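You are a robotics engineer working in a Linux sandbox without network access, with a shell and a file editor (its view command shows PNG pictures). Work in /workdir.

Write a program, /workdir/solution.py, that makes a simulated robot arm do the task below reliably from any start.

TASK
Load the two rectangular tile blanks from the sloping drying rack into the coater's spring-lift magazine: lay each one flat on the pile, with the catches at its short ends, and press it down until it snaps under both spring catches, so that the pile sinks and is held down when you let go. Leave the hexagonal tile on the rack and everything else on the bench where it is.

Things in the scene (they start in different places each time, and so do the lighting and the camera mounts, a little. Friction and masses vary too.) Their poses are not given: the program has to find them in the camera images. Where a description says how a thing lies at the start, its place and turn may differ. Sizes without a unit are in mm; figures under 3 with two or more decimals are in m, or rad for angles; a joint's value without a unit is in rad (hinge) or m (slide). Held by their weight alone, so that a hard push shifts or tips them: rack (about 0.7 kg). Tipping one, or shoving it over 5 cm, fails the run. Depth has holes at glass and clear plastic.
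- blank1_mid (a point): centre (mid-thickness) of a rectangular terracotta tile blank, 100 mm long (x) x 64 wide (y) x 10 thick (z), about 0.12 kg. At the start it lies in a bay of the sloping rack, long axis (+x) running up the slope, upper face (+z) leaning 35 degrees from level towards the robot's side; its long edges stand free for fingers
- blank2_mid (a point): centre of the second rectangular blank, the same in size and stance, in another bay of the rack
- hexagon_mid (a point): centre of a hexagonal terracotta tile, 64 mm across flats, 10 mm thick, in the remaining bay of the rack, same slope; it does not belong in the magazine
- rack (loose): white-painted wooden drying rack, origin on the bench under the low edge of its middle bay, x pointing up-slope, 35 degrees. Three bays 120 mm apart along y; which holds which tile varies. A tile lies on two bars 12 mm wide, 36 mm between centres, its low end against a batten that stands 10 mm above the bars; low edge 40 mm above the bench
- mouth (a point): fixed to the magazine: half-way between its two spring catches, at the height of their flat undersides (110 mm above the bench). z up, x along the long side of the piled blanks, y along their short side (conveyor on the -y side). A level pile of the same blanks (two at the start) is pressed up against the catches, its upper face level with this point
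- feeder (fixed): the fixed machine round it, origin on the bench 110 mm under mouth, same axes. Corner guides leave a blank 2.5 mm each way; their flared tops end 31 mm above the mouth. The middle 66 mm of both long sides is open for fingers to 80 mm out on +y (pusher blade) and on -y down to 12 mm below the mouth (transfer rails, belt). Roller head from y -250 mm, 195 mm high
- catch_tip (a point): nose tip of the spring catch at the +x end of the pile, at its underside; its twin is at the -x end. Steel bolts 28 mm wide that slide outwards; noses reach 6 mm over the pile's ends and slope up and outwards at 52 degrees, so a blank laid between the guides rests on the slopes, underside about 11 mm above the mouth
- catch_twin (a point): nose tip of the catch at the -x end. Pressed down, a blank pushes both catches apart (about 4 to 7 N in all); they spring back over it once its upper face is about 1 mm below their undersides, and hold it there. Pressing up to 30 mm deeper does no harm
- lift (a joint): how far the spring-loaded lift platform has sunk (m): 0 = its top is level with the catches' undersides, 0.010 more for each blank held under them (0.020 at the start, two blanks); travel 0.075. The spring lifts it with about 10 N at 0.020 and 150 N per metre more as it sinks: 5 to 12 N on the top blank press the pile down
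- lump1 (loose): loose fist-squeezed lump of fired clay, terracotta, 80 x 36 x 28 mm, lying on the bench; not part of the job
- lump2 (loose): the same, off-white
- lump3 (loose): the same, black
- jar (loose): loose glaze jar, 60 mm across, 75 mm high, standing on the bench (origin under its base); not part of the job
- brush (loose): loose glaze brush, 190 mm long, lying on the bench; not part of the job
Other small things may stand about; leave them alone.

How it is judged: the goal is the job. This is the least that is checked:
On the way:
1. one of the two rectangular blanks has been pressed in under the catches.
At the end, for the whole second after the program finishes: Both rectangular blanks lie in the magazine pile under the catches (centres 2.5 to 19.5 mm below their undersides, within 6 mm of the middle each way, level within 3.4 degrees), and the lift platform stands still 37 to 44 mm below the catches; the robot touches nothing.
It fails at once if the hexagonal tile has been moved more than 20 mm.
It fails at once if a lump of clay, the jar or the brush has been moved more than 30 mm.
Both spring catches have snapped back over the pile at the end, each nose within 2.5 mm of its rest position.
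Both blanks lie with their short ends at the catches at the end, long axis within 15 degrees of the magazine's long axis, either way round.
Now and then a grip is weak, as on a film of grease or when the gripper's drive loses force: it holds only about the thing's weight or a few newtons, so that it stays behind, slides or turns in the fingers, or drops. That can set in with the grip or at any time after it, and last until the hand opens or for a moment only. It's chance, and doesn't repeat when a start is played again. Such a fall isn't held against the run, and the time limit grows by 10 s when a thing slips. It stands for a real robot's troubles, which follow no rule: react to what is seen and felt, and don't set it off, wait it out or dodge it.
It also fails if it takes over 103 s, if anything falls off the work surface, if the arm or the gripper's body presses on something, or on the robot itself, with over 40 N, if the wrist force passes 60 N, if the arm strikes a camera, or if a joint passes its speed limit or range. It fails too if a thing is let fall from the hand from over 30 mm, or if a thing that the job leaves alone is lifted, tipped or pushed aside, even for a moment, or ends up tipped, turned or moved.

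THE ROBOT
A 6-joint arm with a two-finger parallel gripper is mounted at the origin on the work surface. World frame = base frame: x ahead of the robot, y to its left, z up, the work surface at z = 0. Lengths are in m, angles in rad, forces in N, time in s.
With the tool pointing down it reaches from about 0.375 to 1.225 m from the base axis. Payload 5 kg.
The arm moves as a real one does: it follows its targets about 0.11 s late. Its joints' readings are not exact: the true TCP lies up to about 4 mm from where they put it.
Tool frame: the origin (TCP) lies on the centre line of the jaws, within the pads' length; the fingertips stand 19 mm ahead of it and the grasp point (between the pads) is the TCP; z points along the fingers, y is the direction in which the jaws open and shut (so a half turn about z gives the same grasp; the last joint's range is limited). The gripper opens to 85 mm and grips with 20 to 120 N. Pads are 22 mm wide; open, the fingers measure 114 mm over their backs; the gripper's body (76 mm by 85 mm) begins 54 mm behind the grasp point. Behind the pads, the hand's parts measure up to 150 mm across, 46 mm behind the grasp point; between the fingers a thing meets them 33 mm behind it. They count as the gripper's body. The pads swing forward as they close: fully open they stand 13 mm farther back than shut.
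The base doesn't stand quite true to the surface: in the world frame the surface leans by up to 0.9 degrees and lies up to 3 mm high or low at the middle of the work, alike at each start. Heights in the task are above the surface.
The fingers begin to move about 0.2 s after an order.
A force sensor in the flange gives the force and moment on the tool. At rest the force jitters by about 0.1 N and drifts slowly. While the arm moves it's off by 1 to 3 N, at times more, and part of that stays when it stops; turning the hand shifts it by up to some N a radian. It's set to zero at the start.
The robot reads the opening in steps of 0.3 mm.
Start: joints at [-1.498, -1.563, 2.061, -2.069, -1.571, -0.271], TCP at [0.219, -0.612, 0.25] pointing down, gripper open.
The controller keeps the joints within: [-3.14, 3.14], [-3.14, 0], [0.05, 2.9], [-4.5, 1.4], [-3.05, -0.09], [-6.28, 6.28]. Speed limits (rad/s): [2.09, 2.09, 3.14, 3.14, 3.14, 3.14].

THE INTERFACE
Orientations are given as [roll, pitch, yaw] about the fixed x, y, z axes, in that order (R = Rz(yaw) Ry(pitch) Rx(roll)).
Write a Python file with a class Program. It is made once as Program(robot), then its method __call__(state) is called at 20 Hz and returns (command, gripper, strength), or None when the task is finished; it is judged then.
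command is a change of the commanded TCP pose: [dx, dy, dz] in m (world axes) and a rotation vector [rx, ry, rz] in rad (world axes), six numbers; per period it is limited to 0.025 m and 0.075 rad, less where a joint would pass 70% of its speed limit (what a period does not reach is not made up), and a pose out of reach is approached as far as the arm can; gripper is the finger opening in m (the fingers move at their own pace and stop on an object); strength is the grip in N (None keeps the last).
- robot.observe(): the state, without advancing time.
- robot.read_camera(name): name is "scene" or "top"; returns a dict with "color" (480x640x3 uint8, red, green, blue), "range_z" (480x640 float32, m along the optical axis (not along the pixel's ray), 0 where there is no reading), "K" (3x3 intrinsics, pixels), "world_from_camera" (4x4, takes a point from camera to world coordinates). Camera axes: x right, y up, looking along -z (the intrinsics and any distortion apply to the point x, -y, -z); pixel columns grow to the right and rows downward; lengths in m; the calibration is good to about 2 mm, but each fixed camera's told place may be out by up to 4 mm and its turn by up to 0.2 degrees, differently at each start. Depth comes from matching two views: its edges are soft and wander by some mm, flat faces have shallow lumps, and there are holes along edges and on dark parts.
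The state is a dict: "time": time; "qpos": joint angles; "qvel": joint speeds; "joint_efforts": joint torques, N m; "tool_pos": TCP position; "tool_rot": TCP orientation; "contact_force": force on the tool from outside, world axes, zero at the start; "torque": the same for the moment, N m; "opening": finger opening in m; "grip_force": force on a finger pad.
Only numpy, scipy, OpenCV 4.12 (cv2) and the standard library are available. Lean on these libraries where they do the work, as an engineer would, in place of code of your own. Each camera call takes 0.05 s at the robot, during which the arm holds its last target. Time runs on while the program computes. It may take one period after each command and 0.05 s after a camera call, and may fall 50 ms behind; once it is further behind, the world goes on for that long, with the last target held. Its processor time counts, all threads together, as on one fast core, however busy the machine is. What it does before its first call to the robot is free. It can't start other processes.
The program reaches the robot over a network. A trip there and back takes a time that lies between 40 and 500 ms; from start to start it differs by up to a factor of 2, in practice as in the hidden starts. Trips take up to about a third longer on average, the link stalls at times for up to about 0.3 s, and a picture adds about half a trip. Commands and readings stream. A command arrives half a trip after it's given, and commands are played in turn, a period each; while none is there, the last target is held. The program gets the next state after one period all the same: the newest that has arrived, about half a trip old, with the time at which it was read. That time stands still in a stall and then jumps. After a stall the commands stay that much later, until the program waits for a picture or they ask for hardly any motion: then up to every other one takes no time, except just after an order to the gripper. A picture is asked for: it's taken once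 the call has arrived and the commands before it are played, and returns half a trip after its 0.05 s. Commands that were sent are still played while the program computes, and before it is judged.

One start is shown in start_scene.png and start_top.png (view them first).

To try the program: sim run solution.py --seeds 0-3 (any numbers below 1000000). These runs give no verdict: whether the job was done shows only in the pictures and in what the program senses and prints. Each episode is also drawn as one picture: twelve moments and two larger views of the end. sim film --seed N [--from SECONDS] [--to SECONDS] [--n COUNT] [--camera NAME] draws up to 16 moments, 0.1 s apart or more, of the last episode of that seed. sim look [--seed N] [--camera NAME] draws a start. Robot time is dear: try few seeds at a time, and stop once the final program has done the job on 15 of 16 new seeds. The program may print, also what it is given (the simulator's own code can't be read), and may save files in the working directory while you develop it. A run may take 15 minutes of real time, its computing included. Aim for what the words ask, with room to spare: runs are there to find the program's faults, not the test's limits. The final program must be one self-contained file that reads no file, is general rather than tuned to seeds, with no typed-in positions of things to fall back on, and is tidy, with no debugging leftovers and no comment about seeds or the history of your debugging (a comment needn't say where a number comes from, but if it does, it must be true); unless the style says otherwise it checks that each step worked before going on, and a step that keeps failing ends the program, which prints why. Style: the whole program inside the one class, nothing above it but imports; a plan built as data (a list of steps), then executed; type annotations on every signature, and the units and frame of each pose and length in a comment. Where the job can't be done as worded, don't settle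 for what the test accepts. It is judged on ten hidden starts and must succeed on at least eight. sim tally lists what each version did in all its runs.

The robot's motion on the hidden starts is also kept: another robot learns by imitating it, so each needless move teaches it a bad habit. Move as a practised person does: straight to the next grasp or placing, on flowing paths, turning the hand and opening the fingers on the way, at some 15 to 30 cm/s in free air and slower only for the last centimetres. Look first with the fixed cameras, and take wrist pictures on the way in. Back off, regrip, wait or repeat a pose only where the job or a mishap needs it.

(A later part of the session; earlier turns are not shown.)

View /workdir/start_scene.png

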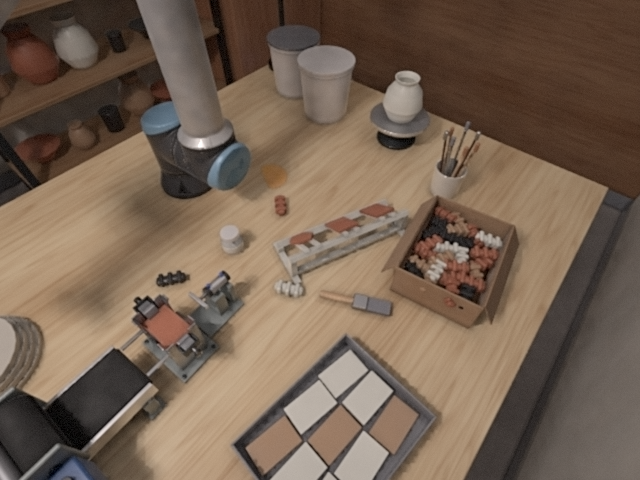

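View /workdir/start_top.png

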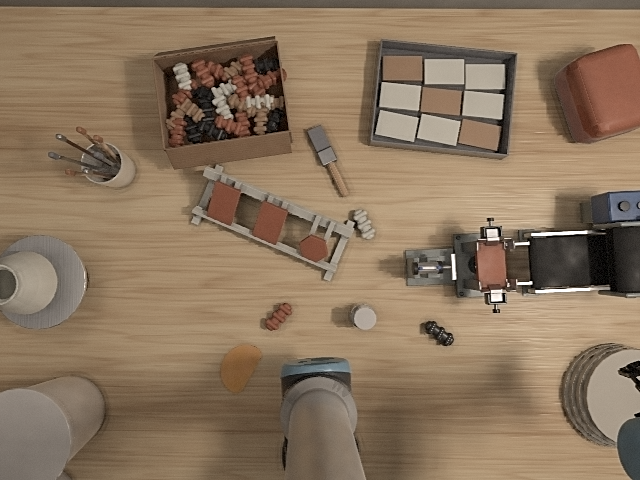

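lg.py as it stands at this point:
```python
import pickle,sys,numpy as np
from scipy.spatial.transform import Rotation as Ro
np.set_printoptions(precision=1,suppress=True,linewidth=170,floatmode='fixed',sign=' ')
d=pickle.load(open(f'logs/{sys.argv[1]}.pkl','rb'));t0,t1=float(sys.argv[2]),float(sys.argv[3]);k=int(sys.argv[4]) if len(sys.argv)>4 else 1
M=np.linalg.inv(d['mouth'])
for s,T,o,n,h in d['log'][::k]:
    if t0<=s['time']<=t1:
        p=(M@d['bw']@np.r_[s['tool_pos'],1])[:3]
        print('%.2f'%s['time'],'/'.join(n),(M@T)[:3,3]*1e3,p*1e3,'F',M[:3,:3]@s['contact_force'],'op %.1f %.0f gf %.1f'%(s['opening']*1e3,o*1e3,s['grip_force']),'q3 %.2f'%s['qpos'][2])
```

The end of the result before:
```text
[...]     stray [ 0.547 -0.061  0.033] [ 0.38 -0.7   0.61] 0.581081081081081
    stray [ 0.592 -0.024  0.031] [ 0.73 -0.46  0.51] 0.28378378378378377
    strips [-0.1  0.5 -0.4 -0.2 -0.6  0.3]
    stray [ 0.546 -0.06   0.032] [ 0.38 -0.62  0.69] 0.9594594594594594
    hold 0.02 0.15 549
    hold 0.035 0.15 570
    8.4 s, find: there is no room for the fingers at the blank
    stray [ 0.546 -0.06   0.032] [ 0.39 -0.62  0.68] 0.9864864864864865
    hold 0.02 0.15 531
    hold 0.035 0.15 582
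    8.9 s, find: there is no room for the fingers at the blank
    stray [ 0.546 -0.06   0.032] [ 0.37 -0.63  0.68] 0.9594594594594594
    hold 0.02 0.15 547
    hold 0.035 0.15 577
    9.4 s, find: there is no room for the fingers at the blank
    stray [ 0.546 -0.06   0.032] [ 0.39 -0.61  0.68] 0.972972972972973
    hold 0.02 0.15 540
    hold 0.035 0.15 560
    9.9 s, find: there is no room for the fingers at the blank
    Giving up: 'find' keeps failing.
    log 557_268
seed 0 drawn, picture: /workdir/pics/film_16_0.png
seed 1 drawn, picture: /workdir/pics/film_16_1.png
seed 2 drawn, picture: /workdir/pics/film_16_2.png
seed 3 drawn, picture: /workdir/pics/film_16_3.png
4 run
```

```bash
cd /workdir; cat > dv.py <<'E'
import sys,pickle,cv2,numpy as np
o=[]
for a in sys.argv[1:]:
    tag,k=a.split(':');d=pickle.load(open(f'logs/{tag}.pkl','rb'));k=int(k)
    t=[p for p in d['pics'] if p[0]=='top'];i=[j for j,p in enumerate(d['pics']) if p[0]=='top'][k]
    o.append(np.vstack([cv2.resize(d['pics'][i][1]['color'][130:330,260:500,::-1],None,fx=2,fy=2,interpolation=cv2.INTER_CUBIC),cv2.resize(d['pics'][i+1][1]['color'][170:370,160:400,::-1],None,fx=2,fy=2,interpolation=cv2.INTER_CUBIC)]))
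cv2.imwrite('pics/dv.png',np.hstack(o))
E
python3 dv.py 554_329:1 554_329:3 404_288:-1 557_268:-1; python3 lg.py 554_329 8 12.5 2 | cut -c1-130; python3 lg.py 554_329 16.5 22 2| cut -c1-130;  python3 lg.py 404_288 4 5.3| cut -c1-130
```

View /workdir/pics/dv.png

```text
8.08 _grasp/_follow [-69.2 243.6 -86.9] [-69.2 243.6 -58.5] F [-7.9 -3.9 -2.1] op 84.9 85 gf 0.0 q3 2.49
8.18 _grasp/_follow [-69.2 243.6 -90.1] [-69.3 243.6 -71.5] F [-8.4 -4.4 -2.1] op 84.9 85 gf 0.0 q3 2.50
8.28 _grasp/_feel_down/_wait [-69.2 243.6 -90.4] [-69.3 243.6 -79.6] F [-7.8 -4.6 -2.0] op 84.9 85 gf 0.0 q3 2.51
8.38 _grasp/_feel_down/_wait [-69.2 243.6 -90.4] [-69.3 243.6 -85.5] F [-8.5 -5.0 -1.3] op 84.9 85 gf 0.0 q3 2.51
8.47 _grasp/_feel_down/_wait [-69.2 243.6 -90.4] [-69.3 243.6 -88.9] F [-8.2 -5.0 -1.4] op 84.9 85 gf 0.0 q3 2.51
8.58 _grasp/_feel_down [-69.2 243.6 -91.2] [-69.3 243.6 -90.3] F [-8.0 -4.3 -1.8] op 84.9 85 gf 0.0 q3 2.51
8.66 _grasp/_feel_down [-69.2 243.6 -91.9] [-69.2 243.6 -90.4] F [-8.0 -4.9 -1.8] op 84.9 85 gf 0.0 q3 2.51
8.78 _grasp/_feel_down [-69.2 243.6 -92.0] [-69.2 243.6 -90.5] F [-7.6 -4.4 -1.5] op 84.9 85 gf 0.0 q3 2.51
8.88 _grasp/_feel_down [-69.2 243.6 -92.5] [-69.2 243.6 -91.0] F [-8.0 -5.0 -1.9] op 84.9 85 gf 0.0 q3 2.51
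8.99 _grasp/_feel_down [-69.2 243.6 -93.2] [-69.2 243.6 -91.7] F [-8.1 -4.9 -1.1] op 84.9 85 gf 0.0 q3 2.51
9.04 _grasp/_feel_down [-69.2 243.6 -93.4] [-69.2 243.6 -91.9] F [-8.2 -4.9 -1.2] op 84.9 85 gf 0.0 q3 2.51
9.18 _grasp/_feel_down [-69.2 243.6 -93.9] [-69.2 243.6 -92.4] F [-8.2 -5.0 -1.2] op 84.9 85 gf 0.0 q3 2.51
9.28 _grasp/_feel_down [-69.2 243.6 -94.5] [-69.2 243.6 -93.0] F [-8.0 -4.9 -1.2] op 84.9 85 gf 0.0 q3 2.51
9.38 _grasp/_feel_down [-69.2 243.6 -94.8] [-69.2 243.6 -93.3] F [-7.8 -4.6 -1.1] op 84.9 85 gf 0.0 q3 2.51
9.45 _grasp/_feel_down [-69.2 243.6 -95.1] [-69.2 243.6 -93.6] F [-8.1 -4.8 -1.3] op 84.9 85 gf 0.0 q3 2.51
9.57 _grasp/_feel_down [-69.2 243.6 -95.8] [-69.2 243.6 -94.3] F [-7.9 -4.9 -1.6] op 84.9 85 gf 0.0 q3 2.51
9.67 _grasp/_feel_down [-69.2 243.6 -96.2] [-69.2 243.6 -94.7] F [-8.3 -5.4 -1.3] op 84.9 85 gf 0.0 q3 2.51
9.78 _grasp/_feel_down [-69.2 243.6 -96.5] [-69.2 243.6 -95.0] F [-8.1 -5.2 -1.2] op 84.9 85 gf 0.0 q3 2.51
9.88 _grasp/_feel_down [-69.2 243.6 -97.1] [-69.2 243.6 -95.6] F [-7.9 -5.3 -1.6] op 84.9 85 gf 0.0 q3 2.51
9.96 _grasp/_feel_down [-69.2 243.6 -97.5] [-69.2 243.6 -96.0] F [-7.9 -5.2 -1.2] op 84.9 85 gf 0.0 q3 2.51
10.09 _grasp/_feel_down [-69.2 243.6 -98.0] [-69.2 243.6 -96.5] F [-8.1 -5.0 -0.9] op 84.9 85 gf 0.0 q3 2.51
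10.18 _grasp/_feel_down [-69.2 243.6 -98.4] [-69.2 243.6 -96.9] F [-7.9 -4.8 -1.5] op 84.9 85 gf 0.0 q3 2.51
10.28 _grasp/_feel_down [-69.2 243.6 -98.8] [-69.2 243.6 -97.3] F [-7.7 -4.7 -1.3] op 84.9 85 gf 0.0 q3 2.51
10.37 _grasp/_feel_down [-69.2 243.6 -99.2] [-69.2 243.6 -97.7] F [-8.2 -5.2 -1.1] op 84.9 85 gf 0.0 q3 2.51
10.47 _grasp/_feel_down [-69.2 243.6 -99.7] [-69.2 243.6 -98.2] F [-7.7 -5.2 -0.6] op 84.9 85 gf 0.2 q3 2.51
10.58 _grasp/_feel_down [ -69.2  243.6 -100.1] [-69.1 243.6 -98.6] F [-7.9 -5.2 -0.2] op 84.9 85 gf 0.4 q3 2.51
10.67 _grasp/_feel_down [ -69.2  243.6 -100.4] [-69.1 243.5 -98.9] F [-7.6 -5.3  0.8] op 85.1 85 gf 0.7 q3 2.51
10.77 _grasp/_feel_down [-69.2 243.6 -99.3] [-69.0 243.5 -99.3] F [-8.4 -5.6  2.1] op 85.1 85 gf 1.0 q3 2.51
10.88 _grasp/_follow [-69.2 243.6 -98.0] [-68.9 243.4 -99.8] F [-7.9 -7.2  2.0] op 84.9 85 gf 1.4 q3 2.51
10.97 _grasp/_follow [-69.2 243.6 -93.0] [ -68.9  243.4 -100.1] F [-7.6 -8.0  2.0] op 84.9 85 gf 1.6 q3 2.51
11.06 _grasp/_follow [-69.2 243.6 -90.8] [-69.0 243.4 -99.9] F [-7.0 -7.4 -0.4] op 84.9 85 gf 1.3 q3 2.51
11.18 _grasp/_follow [-69.2 243.6 -90.8] [-69.2 243.5 -98.2] F [-8.3 -5.0 -3.0] op 84.9 85 gf 0.1 q3 2.51
11.28 _grasp [-69.2 243.6 -90.8] [-69.2 243.5 -94.5] F [-8.5 -5.1 -2.2] op 84.9 76 gf 0.0 q3 2.51
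11.38 _grasp [-69.2 243.6 -90.8] [-69.1 243.6 -91.7] F [-8.4 -5.1 -2.0] op 84.9 68 gf 0.0 q3 2.51
11.49 _grasp [-69.2 243.6 -90.8] [-69.1 243.6 -90.9] F [-8.3 -4.7 -2.3] op 84.9 59 gf 0.0 q3 2.51
11.58 _grasp [-69.2 243.6 -90.8] [-69.2 243.6 -90.8] F [-8.0 -4.8 -2.5] op 84.9 50 gf 0.0 q3 2.51
11.68 _grasp/_wait [-69.2 243.6 -90.8] [-69.2 243.6 -90.8] F [-7.9 -4.4 -2.3] op 78.3 50 gf 0.0 q3 2.51
11.76 _grasp/_wait [-69.2 243.6 -90.8] [-69.2 243.6 -90.8] F [-8.2 -4.5 -2.4] op 72.4 50 gf 0.0 q3 2.51
11.88 _carry/_follow [-69.2 243.6 -90.5] [-69.0 243.7 -90.7] F [-21.4   5.4  33.7] op 61.5 50 gf 41.8 q3 2.51
11.98 _carry/_follow [-69.2 243.6 -86.8] [-68.6 243.8 -90.2] F [-14.1   2.5  19.7] op 60.4 50 gf 43.5 q3 2.51
12.08 _carry/_follow [-69.2 243.6 -76.4] [-68.6 243.8 -90.2] F [-14.2   2.2  19.1] op 60.1 50 gf 43.6 q3 2.51
12.18 _carry/_follow [-69.2 243.6 -58.9] [-68.6 243.8 -90.0] F [-8.1 -0.3  6.9] op 59.8 50 gf 46.2 q3 2.51
12.28 _find/_let_go/_wait [-69.2 243.6 -58.9] [-68.5 243.5 -86.8] F [-6.9 -2.7 -0.2] op 50.6 85 gf 4.5 q3 2.51
12.38 _find/_let_go/_wait [-69.2 243.6 -58.9] [-69.3 243.6 -78.9] F [-8.8 -4.2 -3.7] op 50.0 85 gf 0.0 q3 2.51
12.47 _find/_let_go/_wait [-69.2 243.6 -58.9] [-69.2 243.6 -67.4] F [-9.0 -3.5  0.0] op 50.0 85 gf 0.0 q3 2.50
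16.64 _grasp/_follow [-155.9   -6.5  169.9] [-156.0   -6.8  170.0] F [-6.1 -1.6  0.3] op 84.9 85 gf 0.0 q3 2.25
16.81 _grasp/_follow [-154.7   -3.3  168.5] [-156.0   -6.8  170.0] F [-6.5 -1.4  0.0] op 84.9 85 gf 0.0 q3 2.25
16.92 _grasp/_follow [-151.5    5.8  164.7] [-156.0   -6.8  170.0] F [-6.0 -1.7  0.2] op 84.9 85 gf 0.0 q3 2.25
17.00 _grasp/_follow [-146.0   21.2  158.4] [-155.8   -6.2  169.8] F [-6.1 -2.5  0.5] op 84.9 85 gf 0.0 q3 2.25
17.12 _grasp/_follow [-138.3   42.5  149.5] [-154.2   -2.0  168.0] F [-6.3 -2.7  1.6] op 84.9 85 gf 0.0 q3 2.25
17.21 _grasp/_follow [-129.5   66.8  139.4] [-151.0    6.5  164.6] F [-6.0 -3.7 -0.1] op 84.9 85 gf 0.0 q3 2.26
17.32 _grasp/_follow [-120.7   91.3  129.2] [-145.4   22.3  157.9] F [-6.6 -2.2 -0.3] op 84.9 85 gf 0.0 q3 2.26
17.42 _grasp/_follow [-111.9  115.9  119.0] [-139.1   39.3  150.9] F [-7.1 -3.4 -1.3] op 84.9 85 gf 0.0 q3 2.27
17.49 _grasp/_follow [-103.0  140.4  108.9] [-133.0   55.9  143.9] F [-5.6 -2.1 -1.2] op 84.9 85 gf 0.0 q3 2.28
17.61 _grasp/_follow [-94.2 165.0  98.7] [-122.8   84.0  132.2] F [-6.2 -0.9 -0.7] op 84.9 85 gf 0.0 q3 2.30
17.72 _grasp/_follow [-85.4 189.4  88.4] [-113.3  110.5  121.2] F [-9.8 -2.7 -0.5] op 84.9 85 gf 0.0 q3 2.33
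17.82 _grasp/_follow [-77.3 211.9  75.5] [-104.5  135.0  111.0] F [-6.7 -4.5 -0.4] op 84.9 85 gf 0.0 q3 2.35
17.92 _grasp/_follow [-72.0 226.7  57.0] [-95.6 159.6 100.8] F [-7.5 -2.1 -0.9] op 84.9 85 gf 0.0 q3 2.37
17.98 _grasp/_follow [-69.6 233.2  32.2] [-89.8 175.9  93.9] F [-10.5  -3.3  -0.8] op 84.9 85 gf 0.0 q3 2.38
18.11 _grasp/_follow [-69.4 234.0   4.4] [-79.4 204.6  79.0] F [-8.7 -4.0 -1.0] op 84.9 85 gf 0.0 q3 2.39
18.22 _grasp/_follow [-69.4 234.0 -23.5] [-73.0 222.4  60.3] F [-8.5 -5.9 -0.4] op 84.9 85 gf 0.0 q3 2.41
18.29 _grasp/_follow [-69.4 234.0 -48.2] [-70.4 229.4  43.4] F [-6.8 -4.0  0.2] op 84.9 85 gf 0.0 q3 2.42
18.38 _grasp/_follow [-69.4 234.0 -66.2] [-69.2 232.7  21.5] F [-7.2 -3.1  1.0] op 84.9 85 gf 0.0 q3 2.44
18.52 _grasp/_follow [-69.4 234.0 -77.2] [-68.9 233.8 -17.5] F [-8.6 -5.0 -3.2] op 84.9 85 gf 0.0 q3 2.47
18.59 _grasp/_follow [-69.4 234.0 -83.8] [-69.7 234.0 -31.5] F [-10.0  -4.3  -0.8] op 84.9 85 gf 0.0 q3 2.48
18.71 _grasp/_follow [-69.4 234.0 -89.5] [-69.1 233.9 -49.4] F [-7.8 -4.1 -0.7] op 84.9 85 gf 0.0 q3 2.49
18.82 _grasp/_follow [-69.4 234.0 -92.6] [-69.3 233.9 -67.9] F [-8.8 -3.0 -1.9] op 84.9 85 gf 0.0 q3 2.50
18.91 _grasp/_feel_down/_wait [-69.4 234.0 -92.9] [-69.4 234.0 -76.7] F [-7.4 -4.8 -1.8] op 84.9 85 gf 0.0 q3 2.51
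19.02 _grasp/_feel_down/_wait [-69.4 234.0 -92.9] [-69.4 234.0 -84.4] F [-8.0 -5.5 -1.8] op 84.9 85 gf 0.0 q3 2.51
19.12 _grasp/_feel_down/_wait [-69.4 234.0 -92.9] [-69.4 234.0 -89.5] F [-8.4 -4.8 -0.7] op 84.9 85 gf 0.0 q3 2.52
19.22 _grasp/_feel_down/_wait [-69.4 234.0 -92.9] [-69.5 234.0 -92.2] F [-8.5 -4.3 -1.2] op 84.9 85 gf 0.0 q3 2.52
19.32 _grasp/_feel_down [-69.4 234.0 -93.7] [-69.4 234.0 -92.8] F [-8.2 -4.6 -1.5] op 84.9 85 gf 0.0 q3 2.52
19.42 _grasp/_feel_down [-69.4 234.0 -94.4] [-69.4 234.0 -92.9] F [-8.2 -4.9 -0.9] op 84.9 85 gf 0.0 q3 2.52
19.52 _grasp/_feel_down [-69.4 234.0 -94.6] [-69.3 234.0 -93.1] F [-8.2 -4.6 -0.8] op 84.9 85 gf 0.0 q3 2.52
19.62 _grasp/_feel_down [-69.4 234.0 -95.2] [-69.3 234.0 -93.7] F [-8.0 -4.3 -1.0] op 84.9 85 gf 0.0 q3 2.52
19.72 _grasp/_feel_down [-69.4 234.0 -95.7] [-69.4 234.0 -94.2] F [-8.4 -4.6 -0.6] op 84.9 85 gf 0.0 q3 2.52
19.82 _grasp/_feel_down [-69.4 234.0 -96.1] [-69.3 234.0 -94.6] F [-8.3 -4.9 -0.6] op 84.9 85 gf 0.0 q3 2.52
19.92 _grasp/_feel_down [-69.4 234.0 -96.6] [-69.4 234.0 -95.1] F [-8.0 -4.8 -1.0] op 84.9 85 gf 0.0 q3 2.52
19.99 _grasp/_feel_down [-69.4 234.0 -97.0] [-69.4 234.0 -95.5] F [-7.8 -4.5 -0.9] op 84.9 85 gf 0.0 q3 2.52
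20.12 _grasp/_feel_down [-69.4 234.0 -97.5] [-69.3 234.0 -96.0] F [-8.4 -4.6 -0.7] op 84.9 85 gf 0.0 q3 2.52
20.21 _grasp/_feel_down [-69.4 234.0 -97.9] [-69.3 234.0 -96.4] F [-8.3 -4.4 -1.1] op 84.9 85 gf 0.0 q3 2.52
20.32 _grasp/_feel_down [-69.4 234.0 -98.4] [-69.3 234.0 -96.9] F [-8.0 -4.7 -0.8] op 84.9 85 gf 0.0 q3 2.52
20.42 _grasp/_feel_down [-69.4 234.0 -98.9] [-69.3 234.0 -97.4] F [-8.1 -4.8 -1.0] op 84.9 85 gf 0.0 q3 2.52
20.52 _grasp/_feel_down [-69.4 234.0 -99.3] [-69.3 234.0 -97.8] F [-8.1 -4.9 -1.0] op 84.9 85 gf 0.0 q3 2.52
20.61 _grasp/_feel_down [-69.4 234.0 -99.8] [-69.3 234.0 -98.3] F [-7.7 -4.6 -1.1] op 84.9 85 gf 0.0 q3 2.52
20.72 _grasp/_feel_down [ -69.4  234.0 -100.3] [-69.4 234.0 -98.8] F [-8.0 -4.8 -1.2] op 84.9 85 gf 0.0 q3 2.52
20.82 _grasp/_feel_down [ -69.4  234.0 -100.7] [-69.3 234.0 -99.2] F [-7.9 -4.7 -1.1] op 84.9 85 gf 0.0 q3 2.52
20.91 _grasp/_feel_down [ -69.4  234.0 -101.1] [-69.3 234.0 -99.6] F [-8.1 -4.7 -1.3] op 84.9 85 gf 0.0 q3 2.52
21.02 _grasp/_feel_down [ -69.4  234.0 -101.7] [ -69.4  234.0 -100.2] F [-8.5 -4.6 -0.9] op 84.9 85 gf 0.0 q3 2.52
21.10 _grasp/_feel_down [ -69.4  234.0 -102.0] [ -69.4  234.0 -100.5] F [-8.2 -4.6 -0.7] op 84.9 85 gf 0.0 q3 2.52
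21.19 _grasp/_feel_down [ -69.4  234.0 -102.4] [ -69.4  234.0 -100.9] F [-7.8 -4.8 -0.8] op 84.9 85 gf 0.0 q3 2.52
21.30 _grasp/_feel_down [ -69.4  234.0 -102.9] [ -69.3  234.0 -101.4] F [-8.3 -4.2 -1.2] op 84.9 85 gf 0.0 q3 2.52
21.41 _grasp/_feel_down [ -69.4  234.0 -103.4] [ -69.4  234.0 -101.9] F [-8.7 -4.1 -0.5] op 84.9 85 gf 0.0 q3 2.52
21.52 _grasp/_feel_down [ -69.4  234.0 -103.8] [ -69.4  234.0 -102.3] F [-8.3 -4.8 -0.7] op 84.9 85 gf 0.0 q3 2.52
21.62 _grasp/_feel_down [ -69.4  234.0 -104.3] [ -69.3  234.0 -102.8] F [-8.2 -4.4 -1.2] op 84.9 85 gf 0.0 q3 2.52
21.69 _grasp/_feel_down [ -69.4  234.0 -104.7] [ -69.3  234.0 -103.2] F [-8.3 -4.5 -1.0] op 84.9 85 gf 0.0 q3 2.52
21.77 _grasp/_feel_down [ -69.4  234.0 -105.0] [ -69.4  234.0 -103.5] F [-8.0 -4.5 -1.3] op 84.9 85 gf 0.0 q3 2.52
21.93 _grasp/_feel_down [ -69.4  234.0 -105.7] [ -69.3  234.0 -104.2] F [-8.2 -4.4 -0.8] op 84.9 85 gf 0.0 q3 2.52
4.03 _grasp [178.3 233.7 -30.3] [178.2 233.7 -24.3] F [-2.0  8.4  2.8] op 84.9 72 gf 0.0 q3 2.69
4.08 _grasp [178.3 233.7 -30.3] [178.2 233.7 -27.1] F [-0.8  8.3  3.0] op 84.9 68 gf 0.0 q3 2.70
4.12 _grasp [178.3 233.7 -30.3] [178.2 233.7 -28.5] F [-0.9  8.0  2.6] op 84.9 63 gf 0.0 q3 2.70
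4.19 _grasp [178.3 233.7 -30.3] [178.2 233.7 -29.8] F [-1.0  8.0  3.0] op 84.9 59 gf 0.0 q3 2.70
4.23 _grasp [178.3 233.7 -30.3] [178.2 233.7 -30.1] F [-0.6  7.6  3.2] op 84.9 54 gf 0.0 q3 2.70
4.28 _grasp [178.3 233.7 -30.3] [178.2 233.7 -30.2] F [-0.7  8.3  2.8] op 84.9 50 gf 0.0 q3 2.70
4.33 _grasp/_wait [178.3 233.7 -30.3] [178.2 233.7 -30.3] F [-0.5  8.3  3.1] op 82.7 50 gf 0.0 q3 2.70
4.38 _grasp/_wait [178.3 233.7 -30.3] [178.3 233.7 -30.3] F [-0.4  8.3  3.1] op 78.3 50 gf 0.0 q3 2.70
4.42 _grasp/_wait [178.3 233.7 -30.3] [178.3 233.7 -30.3] F [-0.6  8.0  3.3] op 75.1 50 gf 0.0 q3 2.70
4.47 _grasp/_wait [178.3 233.7 -30.3] [178.3 233.7 -30.3] F [-0.7  8.2  3.2] op 70.7 50 gf 0.0 q3 2.70
4.52 _grasp/_wait [178.3 233.7 -30.3] [178.3 233.7 -30.3] F [-0.5  8.2  3.1] op 67.2 50 gf 0.0 q3 2.70
4.59 _carry/_follow [178.3 233.7 -30.0] [178.5 233.6 -30.0] F [-3.9  9.5 10.8] op 62.6 50 gf 47.2 q3 2.70
4.64 _carry/_follow [178.3 233.7 -28.7] [178.5 233.6 -30.0] F [-3.7  9.1 10.9] op 62.6 50 gf 47.1 q3 2.70
4.69 _carry/_follow [178.3 233.7 -26.2] [178.5 233.6 -30.0] F [-3.8  9.1 10.6] op 62.6 50 gf 47.1 q3 2.70
4.71 _carry/_follow [178.3 233.7 -22.0] [178.5 233.6 -30.0] F [-3.6  8.7 10.6] op 62.6 50 gf 47.1 q3 2.70
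4.75 _carry/_follow [178.3 233.7 -15.8] [178.5 233.6 -30.0] F [ 0.5  9.5  6.6] op 62.6 50 gf 49.7 q3 2.70
4.83 _carry/_follow [178.3 233.7  -8.0] [178.4 233.6 -30.1] F [ 0.4  8.4  2.6] op 63.4 50 gf 16.9 q3 2.70
4.89 _carry/_follow [ 178.3  233.7    1.6] [178.3 233.7 -29.8] F [-0.3  8.5  1.7] op 63.6 50 gf 11.8 q3 2.70
4.93 _carry/_follow [ 178.3  233.7   13.0] [178.2 233.7 -29.0] F [-0.8  8.1  1.6] op 63.6 50 gf 11.0 q3 2.70
4.97 _carry/_follow [ 178.0  233.5   25.6] [178.2 233.7 -27.4] F [-0.8  7.5  1.5] op 63.6 50 gf 10.1 q3 2.70
5.03 _carry/_follow [ 177.0  232.7   37.8] [178.1 233.7 -24.3] F [-0.7  7.9  1.1] op 63.6 50 gf 7.9 q3 2.69
5.09 _carry/_follow [ 174.5  230.7   48.2] [178.2 233.7 -17.5] F [-1.2  8.5  1.9] op 60.4 50 gf 0.0 q3 2.69
5.12 _find/_let_go/_wait [ 174.5  230.7   48.2] [178.2 233.7 -14.2] F [-0.7  8.0  1.6] op 56.8 85 gf 0.0 q3 2.69
5.18 _find/_let_go/_wait [ 174.5  230.7   48.2] [178.2 233.6  -3.2] F [-0.6  8.3  2.6] op 50.0 85 gf 0.0 q3 2.68
5.22 _find/_let_go/_wait [ 174.5  230.7   48.2] [ 178.3  233.6    5.2] F [-0.3  9.4  1.7] op 50.0 85 gf 0.0 q3 2.68
5.28 _find/_let_go/_wait [ 174.5  230.7   48.2] [ 178.2  233.3   16.3] F [-0.0  7.6  1.3] op 50.0 85 gf 0.0 q3 2.67
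```

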